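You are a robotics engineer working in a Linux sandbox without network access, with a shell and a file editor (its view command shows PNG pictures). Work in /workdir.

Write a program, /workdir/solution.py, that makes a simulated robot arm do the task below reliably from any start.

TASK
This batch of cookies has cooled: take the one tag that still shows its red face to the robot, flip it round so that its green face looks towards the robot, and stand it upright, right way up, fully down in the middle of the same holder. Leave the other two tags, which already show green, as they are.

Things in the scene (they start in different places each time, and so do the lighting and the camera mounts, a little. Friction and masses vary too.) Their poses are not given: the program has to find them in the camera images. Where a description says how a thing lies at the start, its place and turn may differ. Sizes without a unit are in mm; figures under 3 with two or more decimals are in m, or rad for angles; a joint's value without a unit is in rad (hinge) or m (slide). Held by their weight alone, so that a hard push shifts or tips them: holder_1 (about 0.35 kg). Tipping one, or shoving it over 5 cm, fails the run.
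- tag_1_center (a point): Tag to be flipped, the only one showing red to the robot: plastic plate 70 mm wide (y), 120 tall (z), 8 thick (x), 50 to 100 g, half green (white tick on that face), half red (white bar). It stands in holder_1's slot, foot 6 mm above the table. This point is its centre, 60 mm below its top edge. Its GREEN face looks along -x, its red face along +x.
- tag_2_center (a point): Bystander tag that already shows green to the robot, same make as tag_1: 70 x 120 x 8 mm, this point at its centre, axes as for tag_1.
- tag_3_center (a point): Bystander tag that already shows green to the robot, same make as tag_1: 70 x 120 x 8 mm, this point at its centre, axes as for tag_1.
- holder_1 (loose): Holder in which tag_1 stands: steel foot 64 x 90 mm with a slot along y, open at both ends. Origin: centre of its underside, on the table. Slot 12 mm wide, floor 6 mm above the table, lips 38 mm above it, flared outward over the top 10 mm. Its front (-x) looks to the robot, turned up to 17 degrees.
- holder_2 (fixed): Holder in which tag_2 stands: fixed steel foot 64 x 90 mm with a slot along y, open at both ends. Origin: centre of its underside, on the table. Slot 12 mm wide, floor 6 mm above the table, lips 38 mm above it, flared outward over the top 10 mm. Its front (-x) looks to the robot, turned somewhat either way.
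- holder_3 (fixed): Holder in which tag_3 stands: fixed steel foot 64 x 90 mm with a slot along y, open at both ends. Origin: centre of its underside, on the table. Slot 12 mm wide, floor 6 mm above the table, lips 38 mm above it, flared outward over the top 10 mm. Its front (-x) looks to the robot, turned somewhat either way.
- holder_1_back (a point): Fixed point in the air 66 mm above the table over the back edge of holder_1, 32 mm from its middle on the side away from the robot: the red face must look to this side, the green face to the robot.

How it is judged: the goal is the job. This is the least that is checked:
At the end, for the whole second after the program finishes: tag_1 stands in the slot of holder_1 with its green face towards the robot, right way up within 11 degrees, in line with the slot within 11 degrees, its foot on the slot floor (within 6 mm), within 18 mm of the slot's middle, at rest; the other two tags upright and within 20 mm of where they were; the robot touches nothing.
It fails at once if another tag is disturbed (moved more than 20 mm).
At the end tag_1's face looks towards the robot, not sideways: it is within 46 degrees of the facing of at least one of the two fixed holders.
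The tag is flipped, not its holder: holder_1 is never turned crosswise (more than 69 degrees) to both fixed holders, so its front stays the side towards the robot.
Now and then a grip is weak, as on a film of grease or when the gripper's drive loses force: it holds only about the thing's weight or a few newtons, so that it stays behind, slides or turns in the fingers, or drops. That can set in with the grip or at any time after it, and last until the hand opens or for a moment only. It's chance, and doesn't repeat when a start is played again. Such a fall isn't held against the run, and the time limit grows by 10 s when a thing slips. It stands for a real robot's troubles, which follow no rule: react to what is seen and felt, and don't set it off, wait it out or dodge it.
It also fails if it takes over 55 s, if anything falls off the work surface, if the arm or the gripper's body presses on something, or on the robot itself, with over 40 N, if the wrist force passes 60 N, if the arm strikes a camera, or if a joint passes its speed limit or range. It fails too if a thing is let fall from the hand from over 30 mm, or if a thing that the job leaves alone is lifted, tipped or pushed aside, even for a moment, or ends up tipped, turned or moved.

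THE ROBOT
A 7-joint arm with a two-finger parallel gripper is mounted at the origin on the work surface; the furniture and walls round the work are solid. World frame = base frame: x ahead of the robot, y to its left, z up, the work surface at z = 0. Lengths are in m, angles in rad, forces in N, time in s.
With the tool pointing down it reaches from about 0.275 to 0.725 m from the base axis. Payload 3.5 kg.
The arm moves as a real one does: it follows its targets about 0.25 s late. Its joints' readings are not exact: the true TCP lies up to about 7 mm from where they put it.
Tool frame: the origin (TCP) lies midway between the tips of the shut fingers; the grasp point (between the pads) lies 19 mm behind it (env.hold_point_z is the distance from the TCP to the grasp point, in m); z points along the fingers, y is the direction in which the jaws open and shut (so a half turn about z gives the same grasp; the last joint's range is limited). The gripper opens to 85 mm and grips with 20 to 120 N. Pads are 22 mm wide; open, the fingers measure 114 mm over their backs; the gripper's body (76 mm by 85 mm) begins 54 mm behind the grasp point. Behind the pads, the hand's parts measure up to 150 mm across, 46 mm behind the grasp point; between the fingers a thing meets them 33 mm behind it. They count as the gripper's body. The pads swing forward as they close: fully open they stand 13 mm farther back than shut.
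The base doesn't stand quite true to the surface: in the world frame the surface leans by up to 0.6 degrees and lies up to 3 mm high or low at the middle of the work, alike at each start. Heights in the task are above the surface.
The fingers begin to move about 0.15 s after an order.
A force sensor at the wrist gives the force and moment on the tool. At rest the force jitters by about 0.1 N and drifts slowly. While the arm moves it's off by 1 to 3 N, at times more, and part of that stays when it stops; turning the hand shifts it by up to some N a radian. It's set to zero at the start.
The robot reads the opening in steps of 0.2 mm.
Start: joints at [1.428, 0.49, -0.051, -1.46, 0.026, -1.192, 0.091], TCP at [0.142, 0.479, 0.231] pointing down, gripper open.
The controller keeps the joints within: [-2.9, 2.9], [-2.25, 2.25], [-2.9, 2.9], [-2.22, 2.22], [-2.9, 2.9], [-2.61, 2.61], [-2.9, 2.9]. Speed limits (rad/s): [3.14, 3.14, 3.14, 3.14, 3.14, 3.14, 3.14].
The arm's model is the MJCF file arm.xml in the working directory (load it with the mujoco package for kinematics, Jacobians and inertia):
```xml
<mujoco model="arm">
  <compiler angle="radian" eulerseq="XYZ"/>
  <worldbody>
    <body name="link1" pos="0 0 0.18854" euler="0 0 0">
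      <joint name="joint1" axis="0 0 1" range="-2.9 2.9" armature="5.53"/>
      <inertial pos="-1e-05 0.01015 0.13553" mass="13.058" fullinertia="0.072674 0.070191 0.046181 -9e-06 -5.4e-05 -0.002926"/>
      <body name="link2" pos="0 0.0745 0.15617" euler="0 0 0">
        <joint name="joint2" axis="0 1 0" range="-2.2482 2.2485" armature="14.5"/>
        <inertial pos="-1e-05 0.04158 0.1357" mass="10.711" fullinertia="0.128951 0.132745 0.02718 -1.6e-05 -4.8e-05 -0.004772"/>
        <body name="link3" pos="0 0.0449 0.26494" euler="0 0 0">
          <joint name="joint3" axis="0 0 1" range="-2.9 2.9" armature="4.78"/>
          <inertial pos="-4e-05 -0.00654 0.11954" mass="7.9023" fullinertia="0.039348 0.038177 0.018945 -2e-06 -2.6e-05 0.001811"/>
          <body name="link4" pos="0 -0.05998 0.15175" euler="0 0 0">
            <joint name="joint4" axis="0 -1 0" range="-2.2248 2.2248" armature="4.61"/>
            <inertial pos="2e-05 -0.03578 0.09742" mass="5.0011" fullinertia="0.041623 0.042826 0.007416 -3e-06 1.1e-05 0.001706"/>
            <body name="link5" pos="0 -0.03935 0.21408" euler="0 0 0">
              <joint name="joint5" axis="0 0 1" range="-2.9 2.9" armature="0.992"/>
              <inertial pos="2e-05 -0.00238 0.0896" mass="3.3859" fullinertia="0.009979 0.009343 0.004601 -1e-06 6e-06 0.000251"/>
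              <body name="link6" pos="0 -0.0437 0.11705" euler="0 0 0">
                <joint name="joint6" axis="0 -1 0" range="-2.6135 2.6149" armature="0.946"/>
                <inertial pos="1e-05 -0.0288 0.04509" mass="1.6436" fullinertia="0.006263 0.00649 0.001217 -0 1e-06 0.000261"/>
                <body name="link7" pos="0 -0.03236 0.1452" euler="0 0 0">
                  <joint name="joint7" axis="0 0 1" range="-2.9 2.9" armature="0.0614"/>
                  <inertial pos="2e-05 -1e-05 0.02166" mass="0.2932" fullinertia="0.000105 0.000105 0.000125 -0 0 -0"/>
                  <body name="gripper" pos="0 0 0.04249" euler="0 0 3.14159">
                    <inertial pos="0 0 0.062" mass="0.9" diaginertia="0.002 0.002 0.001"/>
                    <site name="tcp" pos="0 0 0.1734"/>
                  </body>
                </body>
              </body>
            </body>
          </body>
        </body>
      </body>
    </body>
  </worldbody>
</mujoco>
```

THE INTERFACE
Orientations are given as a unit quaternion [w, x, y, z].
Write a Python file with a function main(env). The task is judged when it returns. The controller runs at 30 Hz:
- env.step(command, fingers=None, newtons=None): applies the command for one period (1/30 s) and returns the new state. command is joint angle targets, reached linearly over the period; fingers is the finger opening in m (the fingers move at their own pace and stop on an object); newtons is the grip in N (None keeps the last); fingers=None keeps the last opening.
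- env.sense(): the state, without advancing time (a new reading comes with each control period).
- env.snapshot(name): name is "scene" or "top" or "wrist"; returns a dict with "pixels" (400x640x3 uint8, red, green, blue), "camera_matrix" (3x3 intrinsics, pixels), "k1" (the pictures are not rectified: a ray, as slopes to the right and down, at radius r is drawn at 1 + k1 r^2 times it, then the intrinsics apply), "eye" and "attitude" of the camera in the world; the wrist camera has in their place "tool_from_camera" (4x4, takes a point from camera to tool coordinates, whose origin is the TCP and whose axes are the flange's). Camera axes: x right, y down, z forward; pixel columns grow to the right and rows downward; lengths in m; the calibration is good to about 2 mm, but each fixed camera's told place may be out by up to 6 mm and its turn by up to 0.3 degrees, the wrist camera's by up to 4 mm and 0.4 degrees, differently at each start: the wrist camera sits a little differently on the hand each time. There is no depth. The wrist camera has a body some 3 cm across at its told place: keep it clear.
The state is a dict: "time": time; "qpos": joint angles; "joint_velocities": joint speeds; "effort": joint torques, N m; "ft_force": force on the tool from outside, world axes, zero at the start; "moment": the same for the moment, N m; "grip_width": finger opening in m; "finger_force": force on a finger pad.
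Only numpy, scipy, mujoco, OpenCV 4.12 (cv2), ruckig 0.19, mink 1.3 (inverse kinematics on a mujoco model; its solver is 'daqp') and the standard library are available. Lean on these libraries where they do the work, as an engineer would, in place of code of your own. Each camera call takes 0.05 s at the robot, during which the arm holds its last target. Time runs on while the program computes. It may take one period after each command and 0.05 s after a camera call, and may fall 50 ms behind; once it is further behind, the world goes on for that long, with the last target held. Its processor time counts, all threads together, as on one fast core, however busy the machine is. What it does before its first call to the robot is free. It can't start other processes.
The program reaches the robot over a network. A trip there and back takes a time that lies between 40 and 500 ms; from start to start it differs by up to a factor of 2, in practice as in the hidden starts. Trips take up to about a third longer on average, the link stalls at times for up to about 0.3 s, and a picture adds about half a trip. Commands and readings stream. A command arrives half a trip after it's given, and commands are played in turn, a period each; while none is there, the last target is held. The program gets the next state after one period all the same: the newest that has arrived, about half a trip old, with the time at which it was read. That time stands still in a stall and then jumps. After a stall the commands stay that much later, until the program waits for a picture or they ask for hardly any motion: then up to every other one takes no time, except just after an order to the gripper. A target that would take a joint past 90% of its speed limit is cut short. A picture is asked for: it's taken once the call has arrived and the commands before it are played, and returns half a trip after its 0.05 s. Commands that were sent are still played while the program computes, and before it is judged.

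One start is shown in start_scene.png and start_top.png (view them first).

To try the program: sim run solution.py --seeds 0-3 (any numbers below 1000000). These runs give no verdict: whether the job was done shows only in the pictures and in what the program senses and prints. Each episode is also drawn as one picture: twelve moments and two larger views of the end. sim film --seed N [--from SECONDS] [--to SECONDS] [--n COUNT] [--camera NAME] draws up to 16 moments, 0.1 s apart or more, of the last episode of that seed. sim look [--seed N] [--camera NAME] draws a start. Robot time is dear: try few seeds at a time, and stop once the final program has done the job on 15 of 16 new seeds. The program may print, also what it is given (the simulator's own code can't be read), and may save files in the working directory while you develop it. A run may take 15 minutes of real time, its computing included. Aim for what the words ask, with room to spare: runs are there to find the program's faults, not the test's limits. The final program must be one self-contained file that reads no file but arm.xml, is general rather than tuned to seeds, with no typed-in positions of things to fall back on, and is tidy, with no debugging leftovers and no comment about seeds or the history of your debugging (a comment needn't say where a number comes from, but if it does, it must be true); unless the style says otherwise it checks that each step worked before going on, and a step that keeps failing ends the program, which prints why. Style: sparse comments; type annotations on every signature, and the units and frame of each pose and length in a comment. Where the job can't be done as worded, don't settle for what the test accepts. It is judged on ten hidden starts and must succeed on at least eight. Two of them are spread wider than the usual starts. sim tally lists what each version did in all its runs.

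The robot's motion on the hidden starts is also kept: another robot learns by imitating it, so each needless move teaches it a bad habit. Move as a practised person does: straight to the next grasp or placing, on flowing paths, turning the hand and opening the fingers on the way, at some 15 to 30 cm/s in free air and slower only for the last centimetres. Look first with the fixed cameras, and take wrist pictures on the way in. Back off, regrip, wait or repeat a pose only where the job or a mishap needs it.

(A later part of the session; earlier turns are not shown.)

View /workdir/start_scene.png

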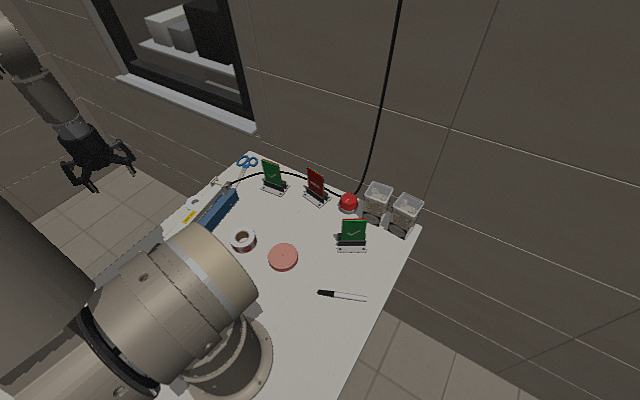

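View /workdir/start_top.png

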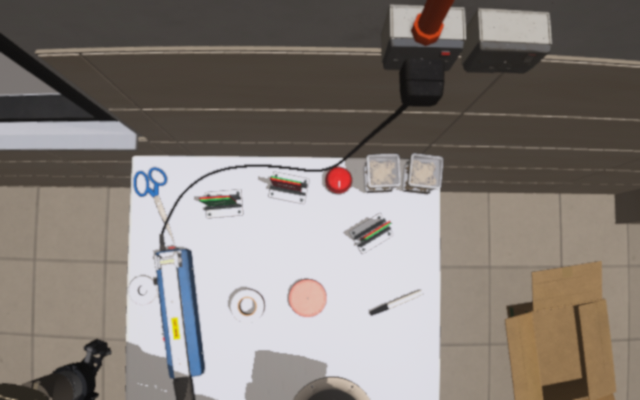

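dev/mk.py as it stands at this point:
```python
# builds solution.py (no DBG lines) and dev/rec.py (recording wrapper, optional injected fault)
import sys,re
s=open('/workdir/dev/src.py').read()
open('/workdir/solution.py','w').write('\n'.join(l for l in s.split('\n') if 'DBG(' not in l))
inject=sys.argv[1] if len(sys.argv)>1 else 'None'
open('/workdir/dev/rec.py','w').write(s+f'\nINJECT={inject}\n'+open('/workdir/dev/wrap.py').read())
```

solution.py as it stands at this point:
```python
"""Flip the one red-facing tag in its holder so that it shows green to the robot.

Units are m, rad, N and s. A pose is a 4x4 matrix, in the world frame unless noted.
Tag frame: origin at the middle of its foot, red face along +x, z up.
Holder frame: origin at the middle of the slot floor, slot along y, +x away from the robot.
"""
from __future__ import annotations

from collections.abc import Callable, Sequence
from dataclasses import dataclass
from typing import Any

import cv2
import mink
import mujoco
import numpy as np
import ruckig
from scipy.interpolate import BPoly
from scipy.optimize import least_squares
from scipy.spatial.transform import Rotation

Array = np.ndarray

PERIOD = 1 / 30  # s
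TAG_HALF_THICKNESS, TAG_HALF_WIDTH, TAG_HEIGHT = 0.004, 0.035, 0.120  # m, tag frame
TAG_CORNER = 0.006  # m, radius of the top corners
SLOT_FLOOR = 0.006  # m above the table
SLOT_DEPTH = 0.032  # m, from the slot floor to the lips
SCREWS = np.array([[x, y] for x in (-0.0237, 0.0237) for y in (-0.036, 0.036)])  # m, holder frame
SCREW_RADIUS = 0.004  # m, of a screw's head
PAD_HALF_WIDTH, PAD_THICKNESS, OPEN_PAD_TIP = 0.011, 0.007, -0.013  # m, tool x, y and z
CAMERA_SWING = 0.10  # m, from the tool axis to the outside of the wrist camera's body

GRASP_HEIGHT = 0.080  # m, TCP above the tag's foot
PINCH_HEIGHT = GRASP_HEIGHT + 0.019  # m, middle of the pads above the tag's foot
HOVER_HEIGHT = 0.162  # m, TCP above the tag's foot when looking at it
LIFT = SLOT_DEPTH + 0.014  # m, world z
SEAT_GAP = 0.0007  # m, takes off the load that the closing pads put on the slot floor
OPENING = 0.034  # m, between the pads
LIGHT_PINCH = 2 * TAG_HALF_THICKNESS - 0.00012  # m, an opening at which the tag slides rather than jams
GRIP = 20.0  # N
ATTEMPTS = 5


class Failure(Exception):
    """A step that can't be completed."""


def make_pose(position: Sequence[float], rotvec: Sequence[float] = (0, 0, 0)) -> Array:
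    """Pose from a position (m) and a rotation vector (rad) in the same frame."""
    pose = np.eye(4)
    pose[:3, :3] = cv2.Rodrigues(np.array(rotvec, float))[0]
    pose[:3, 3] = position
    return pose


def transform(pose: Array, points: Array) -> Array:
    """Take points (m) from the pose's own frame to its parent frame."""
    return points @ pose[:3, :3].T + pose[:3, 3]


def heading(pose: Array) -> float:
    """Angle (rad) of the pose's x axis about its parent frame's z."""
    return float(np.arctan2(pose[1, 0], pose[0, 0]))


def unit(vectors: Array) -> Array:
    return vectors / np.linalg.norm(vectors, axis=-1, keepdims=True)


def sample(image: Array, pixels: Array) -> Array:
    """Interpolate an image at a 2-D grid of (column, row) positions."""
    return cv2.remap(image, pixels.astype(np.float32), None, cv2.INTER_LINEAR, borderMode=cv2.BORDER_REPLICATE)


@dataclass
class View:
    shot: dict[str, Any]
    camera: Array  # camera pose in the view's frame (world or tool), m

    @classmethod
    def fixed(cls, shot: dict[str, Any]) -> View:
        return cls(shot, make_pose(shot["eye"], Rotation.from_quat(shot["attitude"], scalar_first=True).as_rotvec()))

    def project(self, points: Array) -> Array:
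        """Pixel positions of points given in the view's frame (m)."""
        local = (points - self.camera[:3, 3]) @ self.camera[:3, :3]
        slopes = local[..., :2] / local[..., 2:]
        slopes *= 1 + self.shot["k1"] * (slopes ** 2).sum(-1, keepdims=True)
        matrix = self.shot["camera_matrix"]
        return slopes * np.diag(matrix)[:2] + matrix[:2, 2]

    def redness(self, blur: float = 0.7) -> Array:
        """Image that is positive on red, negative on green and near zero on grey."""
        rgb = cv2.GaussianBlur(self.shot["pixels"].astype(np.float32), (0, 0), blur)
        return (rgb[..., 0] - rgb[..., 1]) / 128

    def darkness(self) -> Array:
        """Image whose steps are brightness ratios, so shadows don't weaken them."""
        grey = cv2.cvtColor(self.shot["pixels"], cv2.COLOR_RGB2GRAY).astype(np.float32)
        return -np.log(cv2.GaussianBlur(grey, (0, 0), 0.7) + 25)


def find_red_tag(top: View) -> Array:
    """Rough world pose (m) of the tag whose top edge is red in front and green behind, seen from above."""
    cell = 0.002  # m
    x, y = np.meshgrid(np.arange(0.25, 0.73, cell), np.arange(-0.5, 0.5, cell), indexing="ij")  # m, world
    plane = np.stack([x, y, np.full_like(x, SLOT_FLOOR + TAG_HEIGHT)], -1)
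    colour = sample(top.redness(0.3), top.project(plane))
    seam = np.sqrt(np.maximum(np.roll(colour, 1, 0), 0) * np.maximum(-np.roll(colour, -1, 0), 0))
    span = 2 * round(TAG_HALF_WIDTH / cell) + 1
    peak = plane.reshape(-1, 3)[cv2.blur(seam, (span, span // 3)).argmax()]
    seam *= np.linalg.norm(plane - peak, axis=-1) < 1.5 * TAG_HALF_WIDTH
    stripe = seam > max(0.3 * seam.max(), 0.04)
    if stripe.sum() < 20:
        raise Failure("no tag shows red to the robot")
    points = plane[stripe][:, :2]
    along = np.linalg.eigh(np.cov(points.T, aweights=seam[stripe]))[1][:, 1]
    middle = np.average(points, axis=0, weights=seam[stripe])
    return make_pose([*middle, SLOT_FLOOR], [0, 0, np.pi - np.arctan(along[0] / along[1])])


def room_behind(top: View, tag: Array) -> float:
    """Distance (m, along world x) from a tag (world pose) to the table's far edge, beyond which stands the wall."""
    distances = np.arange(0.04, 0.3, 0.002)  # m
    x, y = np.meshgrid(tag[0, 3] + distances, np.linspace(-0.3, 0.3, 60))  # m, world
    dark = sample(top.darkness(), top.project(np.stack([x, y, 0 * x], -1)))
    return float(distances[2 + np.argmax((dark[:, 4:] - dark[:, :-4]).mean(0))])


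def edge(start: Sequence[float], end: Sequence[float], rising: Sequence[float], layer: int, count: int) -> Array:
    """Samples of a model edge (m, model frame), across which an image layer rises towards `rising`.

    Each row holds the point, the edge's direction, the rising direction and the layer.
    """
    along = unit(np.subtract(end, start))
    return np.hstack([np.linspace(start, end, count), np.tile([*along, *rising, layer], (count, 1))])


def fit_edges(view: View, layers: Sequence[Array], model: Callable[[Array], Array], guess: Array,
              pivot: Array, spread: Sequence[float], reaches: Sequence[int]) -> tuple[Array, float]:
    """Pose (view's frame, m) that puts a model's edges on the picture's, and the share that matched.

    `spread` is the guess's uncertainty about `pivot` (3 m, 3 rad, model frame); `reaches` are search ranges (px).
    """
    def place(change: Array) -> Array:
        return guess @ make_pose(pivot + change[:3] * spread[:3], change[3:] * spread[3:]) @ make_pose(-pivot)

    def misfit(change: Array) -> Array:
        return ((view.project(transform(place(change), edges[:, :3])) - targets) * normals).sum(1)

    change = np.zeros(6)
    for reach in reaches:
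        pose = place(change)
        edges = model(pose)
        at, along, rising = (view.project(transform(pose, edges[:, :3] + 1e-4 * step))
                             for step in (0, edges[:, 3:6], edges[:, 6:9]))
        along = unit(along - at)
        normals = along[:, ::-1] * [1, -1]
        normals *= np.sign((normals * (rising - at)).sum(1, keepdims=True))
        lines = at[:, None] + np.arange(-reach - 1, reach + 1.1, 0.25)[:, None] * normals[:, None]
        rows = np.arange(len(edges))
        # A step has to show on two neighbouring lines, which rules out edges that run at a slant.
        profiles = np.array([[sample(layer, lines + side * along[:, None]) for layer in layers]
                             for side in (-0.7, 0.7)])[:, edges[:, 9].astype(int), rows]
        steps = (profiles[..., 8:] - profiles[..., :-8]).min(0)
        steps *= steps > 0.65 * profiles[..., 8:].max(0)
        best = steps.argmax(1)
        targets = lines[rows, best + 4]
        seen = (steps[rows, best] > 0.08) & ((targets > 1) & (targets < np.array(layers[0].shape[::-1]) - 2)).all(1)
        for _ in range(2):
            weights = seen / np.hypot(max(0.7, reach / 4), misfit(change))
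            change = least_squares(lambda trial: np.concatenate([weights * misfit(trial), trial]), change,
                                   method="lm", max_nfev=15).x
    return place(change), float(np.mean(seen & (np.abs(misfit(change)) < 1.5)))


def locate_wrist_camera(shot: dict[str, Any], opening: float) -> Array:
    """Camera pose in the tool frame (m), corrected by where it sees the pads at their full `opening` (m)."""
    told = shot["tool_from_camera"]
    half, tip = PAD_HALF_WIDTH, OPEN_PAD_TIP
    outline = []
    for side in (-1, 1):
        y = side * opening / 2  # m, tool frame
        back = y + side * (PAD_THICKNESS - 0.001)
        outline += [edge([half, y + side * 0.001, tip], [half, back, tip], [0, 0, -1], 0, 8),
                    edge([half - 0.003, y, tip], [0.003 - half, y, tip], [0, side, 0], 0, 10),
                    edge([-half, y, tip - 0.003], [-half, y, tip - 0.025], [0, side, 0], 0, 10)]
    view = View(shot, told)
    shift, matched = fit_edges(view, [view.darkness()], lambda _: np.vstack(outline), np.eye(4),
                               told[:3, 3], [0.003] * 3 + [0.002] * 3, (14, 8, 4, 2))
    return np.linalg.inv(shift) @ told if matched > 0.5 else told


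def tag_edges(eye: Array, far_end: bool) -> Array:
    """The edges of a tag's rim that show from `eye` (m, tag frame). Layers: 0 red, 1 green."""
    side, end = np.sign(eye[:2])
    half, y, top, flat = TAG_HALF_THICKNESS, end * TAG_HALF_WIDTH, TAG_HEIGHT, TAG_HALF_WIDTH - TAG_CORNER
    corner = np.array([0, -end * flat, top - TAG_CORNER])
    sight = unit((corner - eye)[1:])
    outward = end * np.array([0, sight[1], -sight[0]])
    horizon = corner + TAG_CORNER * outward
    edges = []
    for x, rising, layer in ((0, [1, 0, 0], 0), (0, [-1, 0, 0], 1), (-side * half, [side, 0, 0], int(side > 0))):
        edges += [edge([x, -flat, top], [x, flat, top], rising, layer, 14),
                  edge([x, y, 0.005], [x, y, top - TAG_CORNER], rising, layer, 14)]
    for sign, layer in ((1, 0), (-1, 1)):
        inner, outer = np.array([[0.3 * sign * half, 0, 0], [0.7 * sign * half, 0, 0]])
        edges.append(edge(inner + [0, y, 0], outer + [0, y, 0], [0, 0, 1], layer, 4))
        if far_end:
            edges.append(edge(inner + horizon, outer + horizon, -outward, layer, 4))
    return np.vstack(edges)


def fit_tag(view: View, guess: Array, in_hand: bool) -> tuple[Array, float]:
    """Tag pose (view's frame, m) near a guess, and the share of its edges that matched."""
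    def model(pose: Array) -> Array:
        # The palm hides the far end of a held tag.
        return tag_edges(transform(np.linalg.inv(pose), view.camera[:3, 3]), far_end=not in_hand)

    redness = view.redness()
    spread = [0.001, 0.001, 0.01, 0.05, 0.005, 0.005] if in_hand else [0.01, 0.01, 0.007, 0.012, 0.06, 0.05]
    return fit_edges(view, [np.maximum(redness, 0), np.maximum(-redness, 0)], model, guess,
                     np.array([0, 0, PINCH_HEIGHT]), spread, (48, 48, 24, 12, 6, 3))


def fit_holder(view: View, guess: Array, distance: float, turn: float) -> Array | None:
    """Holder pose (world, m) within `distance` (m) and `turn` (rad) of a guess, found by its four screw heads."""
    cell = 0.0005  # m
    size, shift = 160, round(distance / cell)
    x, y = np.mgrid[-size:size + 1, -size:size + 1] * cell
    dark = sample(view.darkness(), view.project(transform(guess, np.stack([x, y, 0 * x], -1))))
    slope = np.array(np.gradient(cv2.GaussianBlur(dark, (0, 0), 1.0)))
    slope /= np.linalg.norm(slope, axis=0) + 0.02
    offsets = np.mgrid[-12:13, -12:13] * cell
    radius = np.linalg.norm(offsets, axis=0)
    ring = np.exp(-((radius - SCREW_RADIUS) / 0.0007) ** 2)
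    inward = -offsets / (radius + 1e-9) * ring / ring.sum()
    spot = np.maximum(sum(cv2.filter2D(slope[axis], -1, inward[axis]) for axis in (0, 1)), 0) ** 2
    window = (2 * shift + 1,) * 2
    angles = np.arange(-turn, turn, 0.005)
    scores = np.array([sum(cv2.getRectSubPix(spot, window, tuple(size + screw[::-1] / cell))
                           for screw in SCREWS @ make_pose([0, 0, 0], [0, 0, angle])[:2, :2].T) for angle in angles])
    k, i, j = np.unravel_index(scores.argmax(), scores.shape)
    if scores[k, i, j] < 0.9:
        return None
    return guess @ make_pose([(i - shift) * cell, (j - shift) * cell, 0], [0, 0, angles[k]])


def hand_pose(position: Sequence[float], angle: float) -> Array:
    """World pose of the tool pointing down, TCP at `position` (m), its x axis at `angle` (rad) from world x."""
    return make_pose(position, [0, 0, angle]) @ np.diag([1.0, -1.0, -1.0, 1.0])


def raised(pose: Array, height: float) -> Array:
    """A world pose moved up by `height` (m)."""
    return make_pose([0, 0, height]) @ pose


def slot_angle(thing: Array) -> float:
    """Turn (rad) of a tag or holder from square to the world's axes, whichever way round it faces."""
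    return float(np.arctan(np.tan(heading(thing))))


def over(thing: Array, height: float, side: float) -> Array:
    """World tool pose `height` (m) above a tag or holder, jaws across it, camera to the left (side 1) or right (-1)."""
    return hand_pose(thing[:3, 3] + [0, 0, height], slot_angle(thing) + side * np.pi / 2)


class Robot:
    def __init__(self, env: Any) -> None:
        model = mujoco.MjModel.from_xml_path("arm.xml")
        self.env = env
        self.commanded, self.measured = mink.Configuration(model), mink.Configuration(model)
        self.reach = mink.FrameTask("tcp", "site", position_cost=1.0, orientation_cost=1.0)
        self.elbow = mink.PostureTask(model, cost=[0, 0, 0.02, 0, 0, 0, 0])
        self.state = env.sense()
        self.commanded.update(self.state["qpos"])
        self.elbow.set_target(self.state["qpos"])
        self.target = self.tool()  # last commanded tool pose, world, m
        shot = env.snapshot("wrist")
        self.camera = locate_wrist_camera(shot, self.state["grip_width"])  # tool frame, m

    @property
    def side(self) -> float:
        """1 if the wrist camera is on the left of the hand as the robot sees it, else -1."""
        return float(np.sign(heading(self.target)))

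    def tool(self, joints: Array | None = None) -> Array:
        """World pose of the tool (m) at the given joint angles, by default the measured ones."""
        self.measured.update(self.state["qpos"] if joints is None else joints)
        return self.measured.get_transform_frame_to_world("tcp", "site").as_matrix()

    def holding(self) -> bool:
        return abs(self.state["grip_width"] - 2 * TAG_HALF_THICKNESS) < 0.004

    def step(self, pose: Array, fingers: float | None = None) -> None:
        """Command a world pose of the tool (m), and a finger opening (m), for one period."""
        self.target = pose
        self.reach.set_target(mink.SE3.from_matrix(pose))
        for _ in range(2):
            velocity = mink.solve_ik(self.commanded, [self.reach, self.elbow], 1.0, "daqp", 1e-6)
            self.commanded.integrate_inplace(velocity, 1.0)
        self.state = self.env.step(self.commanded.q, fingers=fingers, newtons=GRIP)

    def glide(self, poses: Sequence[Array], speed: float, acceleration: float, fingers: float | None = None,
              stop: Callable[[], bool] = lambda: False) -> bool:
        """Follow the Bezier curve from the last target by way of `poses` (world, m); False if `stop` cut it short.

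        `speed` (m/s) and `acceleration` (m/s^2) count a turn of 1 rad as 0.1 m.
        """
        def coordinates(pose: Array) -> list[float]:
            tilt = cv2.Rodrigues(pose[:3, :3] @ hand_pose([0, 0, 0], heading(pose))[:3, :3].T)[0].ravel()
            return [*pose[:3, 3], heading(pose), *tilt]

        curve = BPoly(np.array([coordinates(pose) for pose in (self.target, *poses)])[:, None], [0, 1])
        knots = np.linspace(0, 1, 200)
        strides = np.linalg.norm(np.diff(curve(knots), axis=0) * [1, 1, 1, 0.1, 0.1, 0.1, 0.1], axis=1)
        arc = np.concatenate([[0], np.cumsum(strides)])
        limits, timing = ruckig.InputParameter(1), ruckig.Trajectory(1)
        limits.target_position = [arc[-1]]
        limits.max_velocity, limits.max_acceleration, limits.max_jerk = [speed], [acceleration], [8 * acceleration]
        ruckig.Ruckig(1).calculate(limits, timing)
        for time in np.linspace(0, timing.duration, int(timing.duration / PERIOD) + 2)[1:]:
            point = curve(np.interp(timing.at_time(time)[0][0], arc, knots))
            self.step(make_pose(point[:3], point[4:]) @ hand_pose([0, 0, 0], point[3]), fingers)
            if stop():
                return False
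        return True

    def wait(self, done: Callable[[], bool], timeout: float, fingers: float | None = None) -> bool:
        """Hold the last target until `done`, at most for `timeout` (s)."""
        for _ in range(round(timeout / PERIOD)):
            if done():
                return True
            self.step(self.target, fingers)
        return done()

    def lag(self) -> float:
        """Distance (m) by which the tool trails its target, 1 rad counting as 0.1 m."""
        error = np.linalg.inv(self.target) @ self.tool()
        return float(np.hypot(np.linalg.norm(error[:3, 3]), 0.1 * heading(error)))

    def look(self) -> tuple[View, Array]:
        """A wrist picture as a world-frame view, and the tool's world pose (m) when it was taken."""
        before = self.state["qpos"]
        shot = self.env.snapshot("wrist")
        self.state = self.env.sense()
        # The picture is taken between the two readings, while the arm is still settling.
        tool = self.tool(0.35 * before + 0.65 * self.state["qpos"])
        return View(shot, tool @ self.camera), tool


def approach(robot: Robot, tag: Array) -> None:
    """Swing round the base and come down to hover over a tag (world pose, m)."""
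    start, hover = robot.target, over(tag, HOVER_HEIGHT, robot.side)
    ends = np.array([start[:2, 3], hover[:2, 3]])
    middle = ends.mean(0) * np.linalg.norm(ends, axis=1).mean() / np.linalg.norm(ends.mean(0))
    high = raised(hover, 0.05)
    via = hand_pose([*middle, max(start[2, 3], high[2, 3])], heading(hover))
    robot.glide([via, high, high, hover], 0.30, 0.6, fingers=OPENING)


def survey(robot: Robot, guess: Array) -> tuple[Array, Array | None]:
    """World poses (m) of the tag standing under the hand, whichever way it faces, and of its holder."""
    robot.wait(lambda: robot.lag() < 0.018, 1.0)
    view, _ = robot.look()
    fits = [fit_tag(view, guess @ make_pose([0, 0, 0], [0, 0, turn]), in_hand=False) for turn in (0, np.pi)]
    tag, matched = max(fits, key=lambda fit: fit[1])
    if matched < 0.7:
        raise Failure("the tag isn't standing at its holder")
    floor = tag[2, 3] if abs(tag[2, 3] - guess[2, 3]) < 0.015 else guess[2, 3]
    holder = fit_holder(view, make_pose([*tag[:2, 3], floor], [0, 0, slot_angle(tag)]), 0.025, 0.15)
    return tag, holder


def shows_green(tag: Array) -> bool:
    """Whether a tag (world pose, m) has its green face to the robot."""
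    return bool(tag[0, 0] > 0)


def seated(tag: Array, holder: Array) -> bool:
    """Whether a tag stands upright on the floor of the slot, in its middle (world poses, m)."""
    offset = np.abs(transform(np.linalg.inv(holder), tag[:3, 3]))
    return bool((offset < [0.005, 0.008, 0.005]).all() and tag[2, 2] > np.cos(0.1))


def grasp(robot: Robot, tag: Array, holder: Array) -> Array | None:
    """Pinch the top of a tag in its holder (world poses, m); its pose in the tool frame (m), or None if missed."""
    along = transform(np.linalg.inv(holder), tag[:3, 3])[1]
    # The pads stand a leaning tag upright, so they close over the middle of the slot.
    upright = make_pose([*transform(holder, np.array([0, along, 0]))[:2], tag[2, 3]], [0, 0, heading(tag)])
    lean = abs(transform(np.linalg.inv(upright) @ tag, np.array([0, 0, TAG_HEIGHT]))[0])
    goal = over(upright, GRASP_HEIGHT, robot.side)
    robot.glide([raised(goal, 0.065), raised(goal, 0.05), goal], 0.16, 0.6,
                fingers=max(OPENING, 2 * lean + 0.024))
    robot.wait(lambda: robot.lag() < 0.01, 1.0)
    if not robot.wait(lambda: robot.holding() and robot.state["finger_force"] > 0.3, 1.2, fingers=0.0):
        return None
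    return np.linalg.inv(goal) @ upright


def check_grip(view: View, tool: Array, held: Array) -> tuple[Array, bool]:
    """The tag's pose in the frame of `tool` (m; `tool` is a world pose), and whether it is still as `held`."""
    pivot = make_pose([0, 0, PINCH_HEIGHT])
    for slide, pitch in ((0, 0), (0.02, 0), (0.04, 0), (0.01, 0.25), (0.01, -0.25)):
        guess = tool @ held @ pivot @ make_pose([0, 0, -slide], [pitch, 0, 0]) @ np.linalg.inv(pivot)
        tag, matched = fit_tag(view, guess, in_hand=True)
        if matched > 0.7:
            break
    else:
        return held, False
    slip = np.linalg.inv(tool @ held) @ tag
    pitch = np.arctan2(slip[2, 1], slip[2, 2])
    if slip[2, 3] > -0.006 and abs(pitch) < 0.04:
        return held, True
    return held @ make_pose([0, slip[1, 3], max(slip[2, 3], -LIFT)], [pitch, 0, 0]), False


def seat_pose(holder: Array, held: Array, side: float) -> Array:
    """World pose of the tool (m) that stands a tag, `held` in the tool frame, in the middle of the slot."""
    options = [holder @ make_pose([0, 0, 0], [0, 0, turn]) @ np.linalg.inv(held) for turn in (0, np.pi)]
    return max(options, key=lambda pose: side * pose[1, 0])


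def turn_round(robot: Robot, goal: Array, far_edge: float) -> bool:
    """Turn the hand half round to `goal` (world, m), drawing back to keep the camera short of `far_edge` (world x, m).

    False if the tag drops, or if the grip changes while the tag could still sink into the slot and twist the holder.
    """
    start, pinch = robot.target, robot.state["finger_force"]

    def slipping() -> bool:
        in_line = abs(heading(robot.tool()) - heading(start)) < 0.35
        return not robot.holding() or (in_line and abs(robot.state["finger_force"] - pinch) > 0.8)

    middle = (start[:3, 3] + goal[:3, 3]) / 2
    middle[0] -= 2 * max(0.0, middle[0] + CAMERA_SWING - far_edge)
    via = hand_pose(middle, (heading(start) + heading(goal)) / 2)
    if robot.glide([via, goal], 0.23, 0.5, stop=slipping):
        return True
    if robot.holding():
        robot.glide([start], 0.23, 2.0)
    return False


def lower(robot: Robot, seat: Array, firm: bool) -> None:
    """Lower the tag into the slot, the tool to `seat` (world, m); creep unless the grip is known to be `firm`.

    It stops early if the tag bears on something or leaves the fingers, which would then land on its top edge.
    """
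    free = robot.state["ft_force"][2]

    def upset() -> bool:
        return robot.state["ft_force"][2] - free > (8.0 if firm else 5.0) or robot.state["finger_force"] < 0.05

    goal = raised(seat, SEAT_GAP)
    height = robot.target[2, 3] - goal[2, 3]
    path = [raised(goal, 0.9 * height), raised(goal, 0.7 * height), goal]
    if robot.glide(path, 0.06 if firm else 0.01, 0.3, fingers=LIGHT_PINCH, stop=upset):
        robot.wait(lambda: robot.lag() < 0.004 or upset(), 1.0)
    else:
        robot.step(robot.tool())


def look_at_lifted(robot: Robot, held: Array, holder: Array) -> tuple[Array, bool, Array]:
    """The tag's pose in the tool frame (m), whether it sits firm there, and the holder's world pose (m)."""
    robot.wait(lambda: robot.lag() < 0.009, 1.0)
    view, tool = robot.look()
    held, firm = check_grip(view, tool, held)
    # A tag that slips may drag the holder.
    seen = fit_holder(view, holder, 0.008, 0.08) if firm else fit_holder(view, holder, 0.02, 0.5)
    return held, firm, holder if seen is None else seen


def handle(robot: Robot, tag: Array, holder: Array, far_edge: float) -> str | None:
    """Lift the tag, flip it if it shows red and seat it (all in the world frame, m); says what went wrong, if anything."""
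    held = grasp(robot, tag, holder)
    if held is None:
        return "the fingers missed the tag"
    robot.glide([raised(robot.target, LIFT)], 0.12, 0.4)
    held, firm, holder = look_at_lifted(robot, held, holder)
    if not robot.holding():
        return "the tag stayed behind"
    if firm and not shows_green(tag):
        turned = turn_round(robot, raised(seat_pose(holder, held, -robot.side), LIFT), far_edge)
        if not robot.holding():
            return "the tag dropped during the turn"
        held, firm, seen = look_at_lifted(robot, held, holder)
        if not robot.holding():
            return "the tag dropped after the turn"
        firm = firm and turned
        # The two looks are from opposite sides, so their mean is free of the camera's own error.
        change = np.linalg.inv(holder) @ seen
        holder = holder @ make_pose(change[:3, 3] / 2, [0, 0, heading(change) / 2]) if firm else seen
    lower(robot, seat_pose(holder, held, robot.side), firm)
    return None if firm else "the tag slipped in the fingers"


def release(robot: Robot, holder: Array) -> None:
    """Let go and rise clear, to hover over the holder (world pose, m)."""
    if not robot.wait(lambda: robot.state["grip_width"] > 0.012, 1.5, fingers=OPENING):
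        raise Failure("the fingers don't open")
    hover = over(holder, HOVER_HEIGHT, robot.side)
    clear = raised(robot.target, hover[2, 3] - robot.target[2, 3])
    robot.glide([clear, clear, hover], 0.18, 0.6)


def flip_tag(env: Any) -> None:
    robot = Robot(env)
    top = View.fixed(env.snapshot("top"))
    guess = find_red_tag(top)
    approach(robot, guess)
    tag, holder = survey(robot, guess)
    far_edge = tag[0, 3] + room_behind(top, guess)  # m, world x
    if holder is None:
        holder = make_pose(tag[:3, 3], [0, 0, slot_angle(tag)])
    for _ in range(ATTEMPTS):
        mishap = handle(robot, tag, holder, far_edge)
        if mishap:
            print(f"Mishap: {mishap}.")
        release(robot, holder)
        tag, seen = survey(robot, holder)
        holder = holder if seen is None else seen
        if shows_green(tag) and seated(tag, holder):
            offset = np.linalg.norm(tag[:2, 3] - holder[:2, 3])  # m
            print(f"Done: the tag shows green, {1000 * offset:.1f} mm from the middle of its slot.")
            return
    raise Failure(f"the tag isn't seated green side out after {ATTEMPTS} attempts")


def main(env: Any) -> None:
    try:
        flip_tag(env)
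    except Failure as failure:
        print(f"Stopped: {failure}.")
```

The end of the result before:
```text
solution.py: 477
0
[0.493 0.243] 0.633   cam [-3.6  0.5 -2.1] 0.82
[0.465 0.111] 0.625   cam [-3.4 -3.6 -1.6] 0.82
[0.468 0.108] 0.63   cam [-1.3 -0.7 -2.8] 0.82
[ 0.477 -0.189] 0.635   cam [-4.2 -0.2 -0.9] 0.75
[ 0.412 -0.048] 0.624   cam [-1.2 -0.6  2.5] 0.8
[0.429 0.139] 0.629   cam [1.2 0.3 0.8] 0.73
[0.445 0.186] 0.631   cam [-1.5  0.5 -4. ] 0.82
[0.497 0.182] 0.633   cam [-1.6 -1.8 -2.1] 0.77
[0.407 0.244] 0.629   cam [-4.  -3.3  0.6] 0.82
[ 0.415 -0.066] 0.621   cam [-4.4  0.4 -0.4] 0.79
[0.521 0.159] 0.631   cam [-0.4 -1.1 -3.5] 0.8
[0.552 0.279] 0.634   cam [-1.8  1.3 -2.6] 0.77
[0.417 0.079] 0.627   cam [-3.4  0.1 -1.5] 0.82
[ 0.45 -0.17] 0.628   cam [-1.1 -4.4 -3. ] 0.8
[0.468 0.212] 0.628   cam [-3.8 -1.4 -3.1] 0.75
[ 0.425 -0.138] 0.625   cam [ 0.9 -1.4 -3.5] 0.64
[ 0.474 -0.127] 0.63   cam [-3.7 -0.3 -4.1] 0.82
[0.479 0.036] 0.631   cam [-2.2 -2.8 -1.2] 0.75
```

```bash
cd /workdir; sed -n 477p solution.py; python - <<'E'
s=open('dev/src.py').read()
s=s.replace("Lift the tag, flip it if it shows red and seat it (all in the world frame, m); says what went wrong, if anything.","Lift the tag, flip it if it shows red and seat it (world frame, m); says what went wrong, if anything.")
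open('dev/src.py','w').write(s)
E
python dev/mk.py; awk 'length>120{print FILENAME": "FNR}' solution.py; sim run solution.py --seeds 100-107
```

```text
    """Lift the tag, flip it if it shows red and seat it (all in the world frame, m); says what went wrong, if anything."""
seed 100: ran (12.02 s, 0.22 s of it while the program computed)
  peaks (forces smoothed over 0.04 s; joint_speed as a share of its limit): {'wrist_N': 6.71, 'joint_speed': 0.73}
  printed:
    Done: the tag shows green, 2.5 mm from the middle of its slot.
seed 101: ran (12.37 s, 0.16 s of it while the program computed)
  peaks (forces smoothed over 0.04 s; joint_speed as a share of its limit): {'wrist_N': 5.99, 'joint_speed': 0.71}
  printed:
    Done: the tag shows green, 1.0 mm from the middle of its slot.
seed 102: ran (12.03 s, 0.15 s of it while the program computed)
  peaks (forces smoothed over 0.04 s; joint_speed as a share of its limit): {'wrist_N': 6.72, 'joint_speed': 0.72}
  printed:
    Done: the tag shows green, 2.5 mm from the middle of its slot.
seed 103: ran (11.92 s, 0.16 s of it while the program computed)
  peaks (forces smoothed over 0.04 s; joint_speed as a share of its limit): {'wrist_N': 8.36, 'joint_speed': 0.73}
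  printed:
    Done: the tag shows green, 2.5 mm from the middle of its slot.
seed 104: ran (12.9 s, 0.16 s of it while the program computed)
  peaks (forces smoothed over 0.04 s; joint_speed as a share of its limit): {'wrist_N': 7.78, 'joint_speed': 0.72}
  printed:
    Done: the tag shows green, 3.5 mm from the middle of its slot.
seed 105: ran (12.43 s, 0.21 s of it while the program computed)
  peaks (forces smoothed over 0.04 s; joint_speed as a share of its limit): {'wrist_N': 8.27, 'joint_speed': 0.72}
  printed:
    Done: the tag shows green, 2.1 mm from the middle of its slot.
seed 106: ran (12.02 s, 0.16 s of it while the program computed)
  peaks (forces smoothed over 0.04 s; joint_speed as a share of its limit): {'wrist_N': 5.52, 'joint_speed': 0.73}
  printed:
    Done: the tag shows green, 2.5 mm from the middle of its slot.
seed 107: ran (12.17 s, 0.21 s of it while the program computed)
  peaks (forces smoothed over 0.04 s; joint_speed as a share of its limit): {'wrist_N': 7.91, 'joint_speed': 0.72}
  printed:
    Done: the tag shows green, 4.5 mm from the middle of its slot.
seed 100 drawn, picture: /workdir/pics/film_39_100.png
seed 101 drawn, picture: /workdir/pics/film_39_101.png
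seed 102 drawn, picture: /workdir/pics/film_39_102.png
seed 103 drawn, picture: /workdir/pics/film_39_103.png
seed 104 drawn, picture: /workdir/pics/film_39_104.png
seed 105 drawn, picture: /workdir/pics/film_39_105.png
seed 106 drawn, picture: /workdir/pics/film_39_106.png
seed 107 drawn, picture: /workdir/pics/film_39_107.png
8 run
```

```bash
cd /workdir; sim run solution.py --seeds 108-115 | grep -v drawn; python - <<'E'
import cv2,glob,numpy as np
fs=sorted(glob.glob('pics/film_*_1[01][0-9].png'),key=lambda f:f[-7:]);print(len(fs))
W=[];S=[]
for f in fs:
    im=cv2.imread(f);w=im[675+100:675+340,230:430].copy();s=cv2.resize(im[450+70:450+160,900+100:900+220],(320,240),interpolation=cv2.INTER_CUBIC)
    cv2.putText(s,f[-7:-4],(5,20),0,.7,(0,255,255),2);W.append(np.hstack([s,w]))
cv2.imwrite('dev/W.png',np.vstack([np.hstack(W[i:i+4]) for i in range(0,16,4)]))
E
```

View /workdir/dev/W.png

```text
seed 108: ran (11.75 s, 0.22 s of it while the program computed)
  peaks (forces smoothed over 0.04 s; joint_speed as a share of its limit): {'wrist_N': 7.58, 'joint_speed': 0.72}
  printed:
    Done: the tag shows green, 3.0 mm from the middle of its slot.
seed 109: ran (12.37 s, 0.16 s of it while the program computed)
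  peaks (forces smoothed over 0.04 s; joint_speed as a share of its limit): {'wrist_N': 7.26, 'joint_speed': 0.72}
  printed:
    Done: the tag shows green, 2.5 mm from the middle of its slot.
seed 110: ran (12.71 s, 0.26 s of it while the program computed)
  peaks (forces smoothed over 0.04 s; joint_speed as a share of its limit): {'wrist_N': 5.99, 'joint_speed': 0.72}
  printed:
    Done: the tag shows green, 3.0 mm from the middle of its slot.
seed 111: ran (12.23 s, 0.27 s of it while the program computed)
  peaks (forces smoothed over 0.04 s; joint_speed as a share of its limit): {'wrist_N': 7.12, 'joint_speed': 0.72}
  printed:
    Done: the tag shows green, 4.0 mm from the middle of its slot.
seed 112: ran (12.33 s, 0.17 s of it while the program computed)
  peaks (forces smoothed over 0.04 s; joint_speed as a share of its limit): {'wrist_N': 7.86, 'joint_speed': 0.72}
  printed:
    Done: the tag shows green, 2.1 mm from the middle of its slot.
seed 113: ran (12.34 s, 0.2 s of it while the program computed)
  peaks (forces smoothed over 0.04 s; joint_speed as a share of its limit): {'wrist_N': 7.78, 'joint_speed': 0.73}
  printed:
    Done: the tag shows green, 3.0 mm from the middle of its slot.
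seed 114: ran (11.94 s, 0.26 s of it while the program computed)
  peaks (forces smoothed over 0.04 s; joint_speed as a share of its limit): {'wrist_N': 7.6, 'joint_speed': 0.72}
  printed:
    Done: the tag shows green, 3.0 mm from the middle of its slot.
seed 115: ran (11.72 s, 0.15 s of it while the program computed)
  peaks (forces smoothed over 0.04 s; joint_speed as a share of its limit): {'wrist_N': 8.82, 'joint_speed': 0.72}
  printed:
    Done: the tag shows green, 3.5 mm from the middle of its slot.
8 run
16
```

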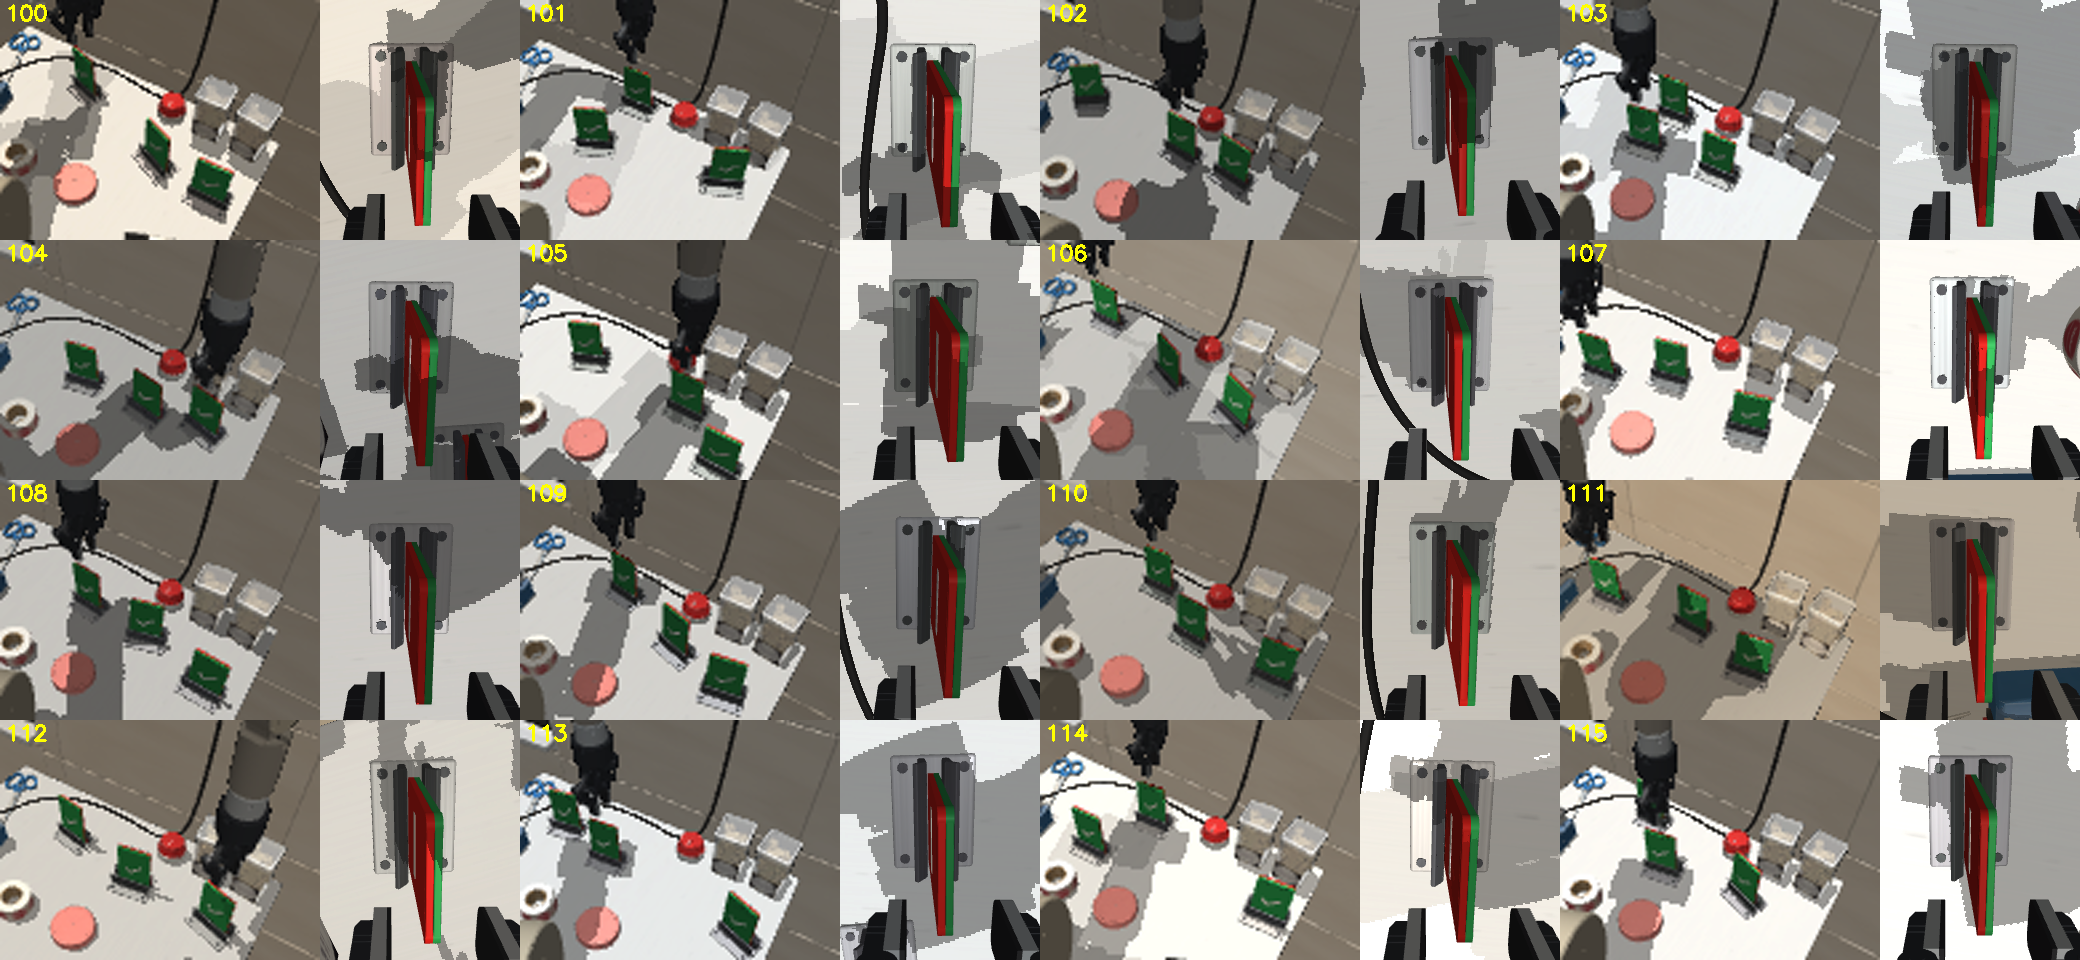

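```bash
cd /workdir; sim tally solution.py | tail -20; grep -nE "DBG|seed|pickle" solution.py; wc -l solution.py
```

```text
versions 1-7: 19 runs
version 8, dev/p3.py: 2 runs, on seeds 8-9; peak wrist force 8 N, highest fall 0 mm, largest shift of a thing to be left alone 0 mm
version 9, dev/rec.py: 1 runs, on seeds 10; peak wrist force 11 N, highest fall 0 mm, largest shift of a thing to be left alone 0 mm
version 10, dev/rec.py: 1 runs, on seeds 11; peak wrist force 63 N, highest fall 8 mm, largest shift of a thing to be left alone 0 mm
version 11, dev/rec.py: 1 runs, on seeds 12; peak wrist force 60 N, highest fall 18 mm, largest shift of a thing to be left alone 0 mm
version 12, dev/rec.py: 1 runs, on seeds 13; peak wrist force 10 N, highest fall 3 mm, largest shift of a thing to be left alone 0 mm
version 13, dev/rec.py: 1 runs, on seeds 14; peak wrist force 9 N, highest fall 8 mm, largest shift of a thing to be left alone 0 mm
version 14, dev/rec.py: 1 runs, on seeds 15; peak wrist force 11 N, highest fall 2 mm, largest shift of a thing to be left alone 0 mm
version 15, dev/rec.py: 1 runs, on seeds 16; peak wrist force 8 N, highest fall 14 mm, largest shift of a thing to be left alone 0 mm
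version 16, dev/rec.py: 1 runs, on seeds 17; peak wrist force 9 N, highest fall 12 mm, largest shift of a thing to be left alone 0 mm
version 17, dev/rec.py: 1 runs, on seeds 18; peak wrist force 8 N, highest fall 2 mm, largest shift of a thing to be left alone 0 mm
version 18, dev/rec.py: 1 runs, on seeds 19; peak wrist force 8 N, highest fall 8 mm, largest shift of a thing to be left alone 0 mm
version 19, solution.py as it stands: 16 runs, on seeds 100-115; peak wrist force 9 N, highest fall 0 mm, largest shift of a thing to be left alone 0 mm
536 solution.py
```

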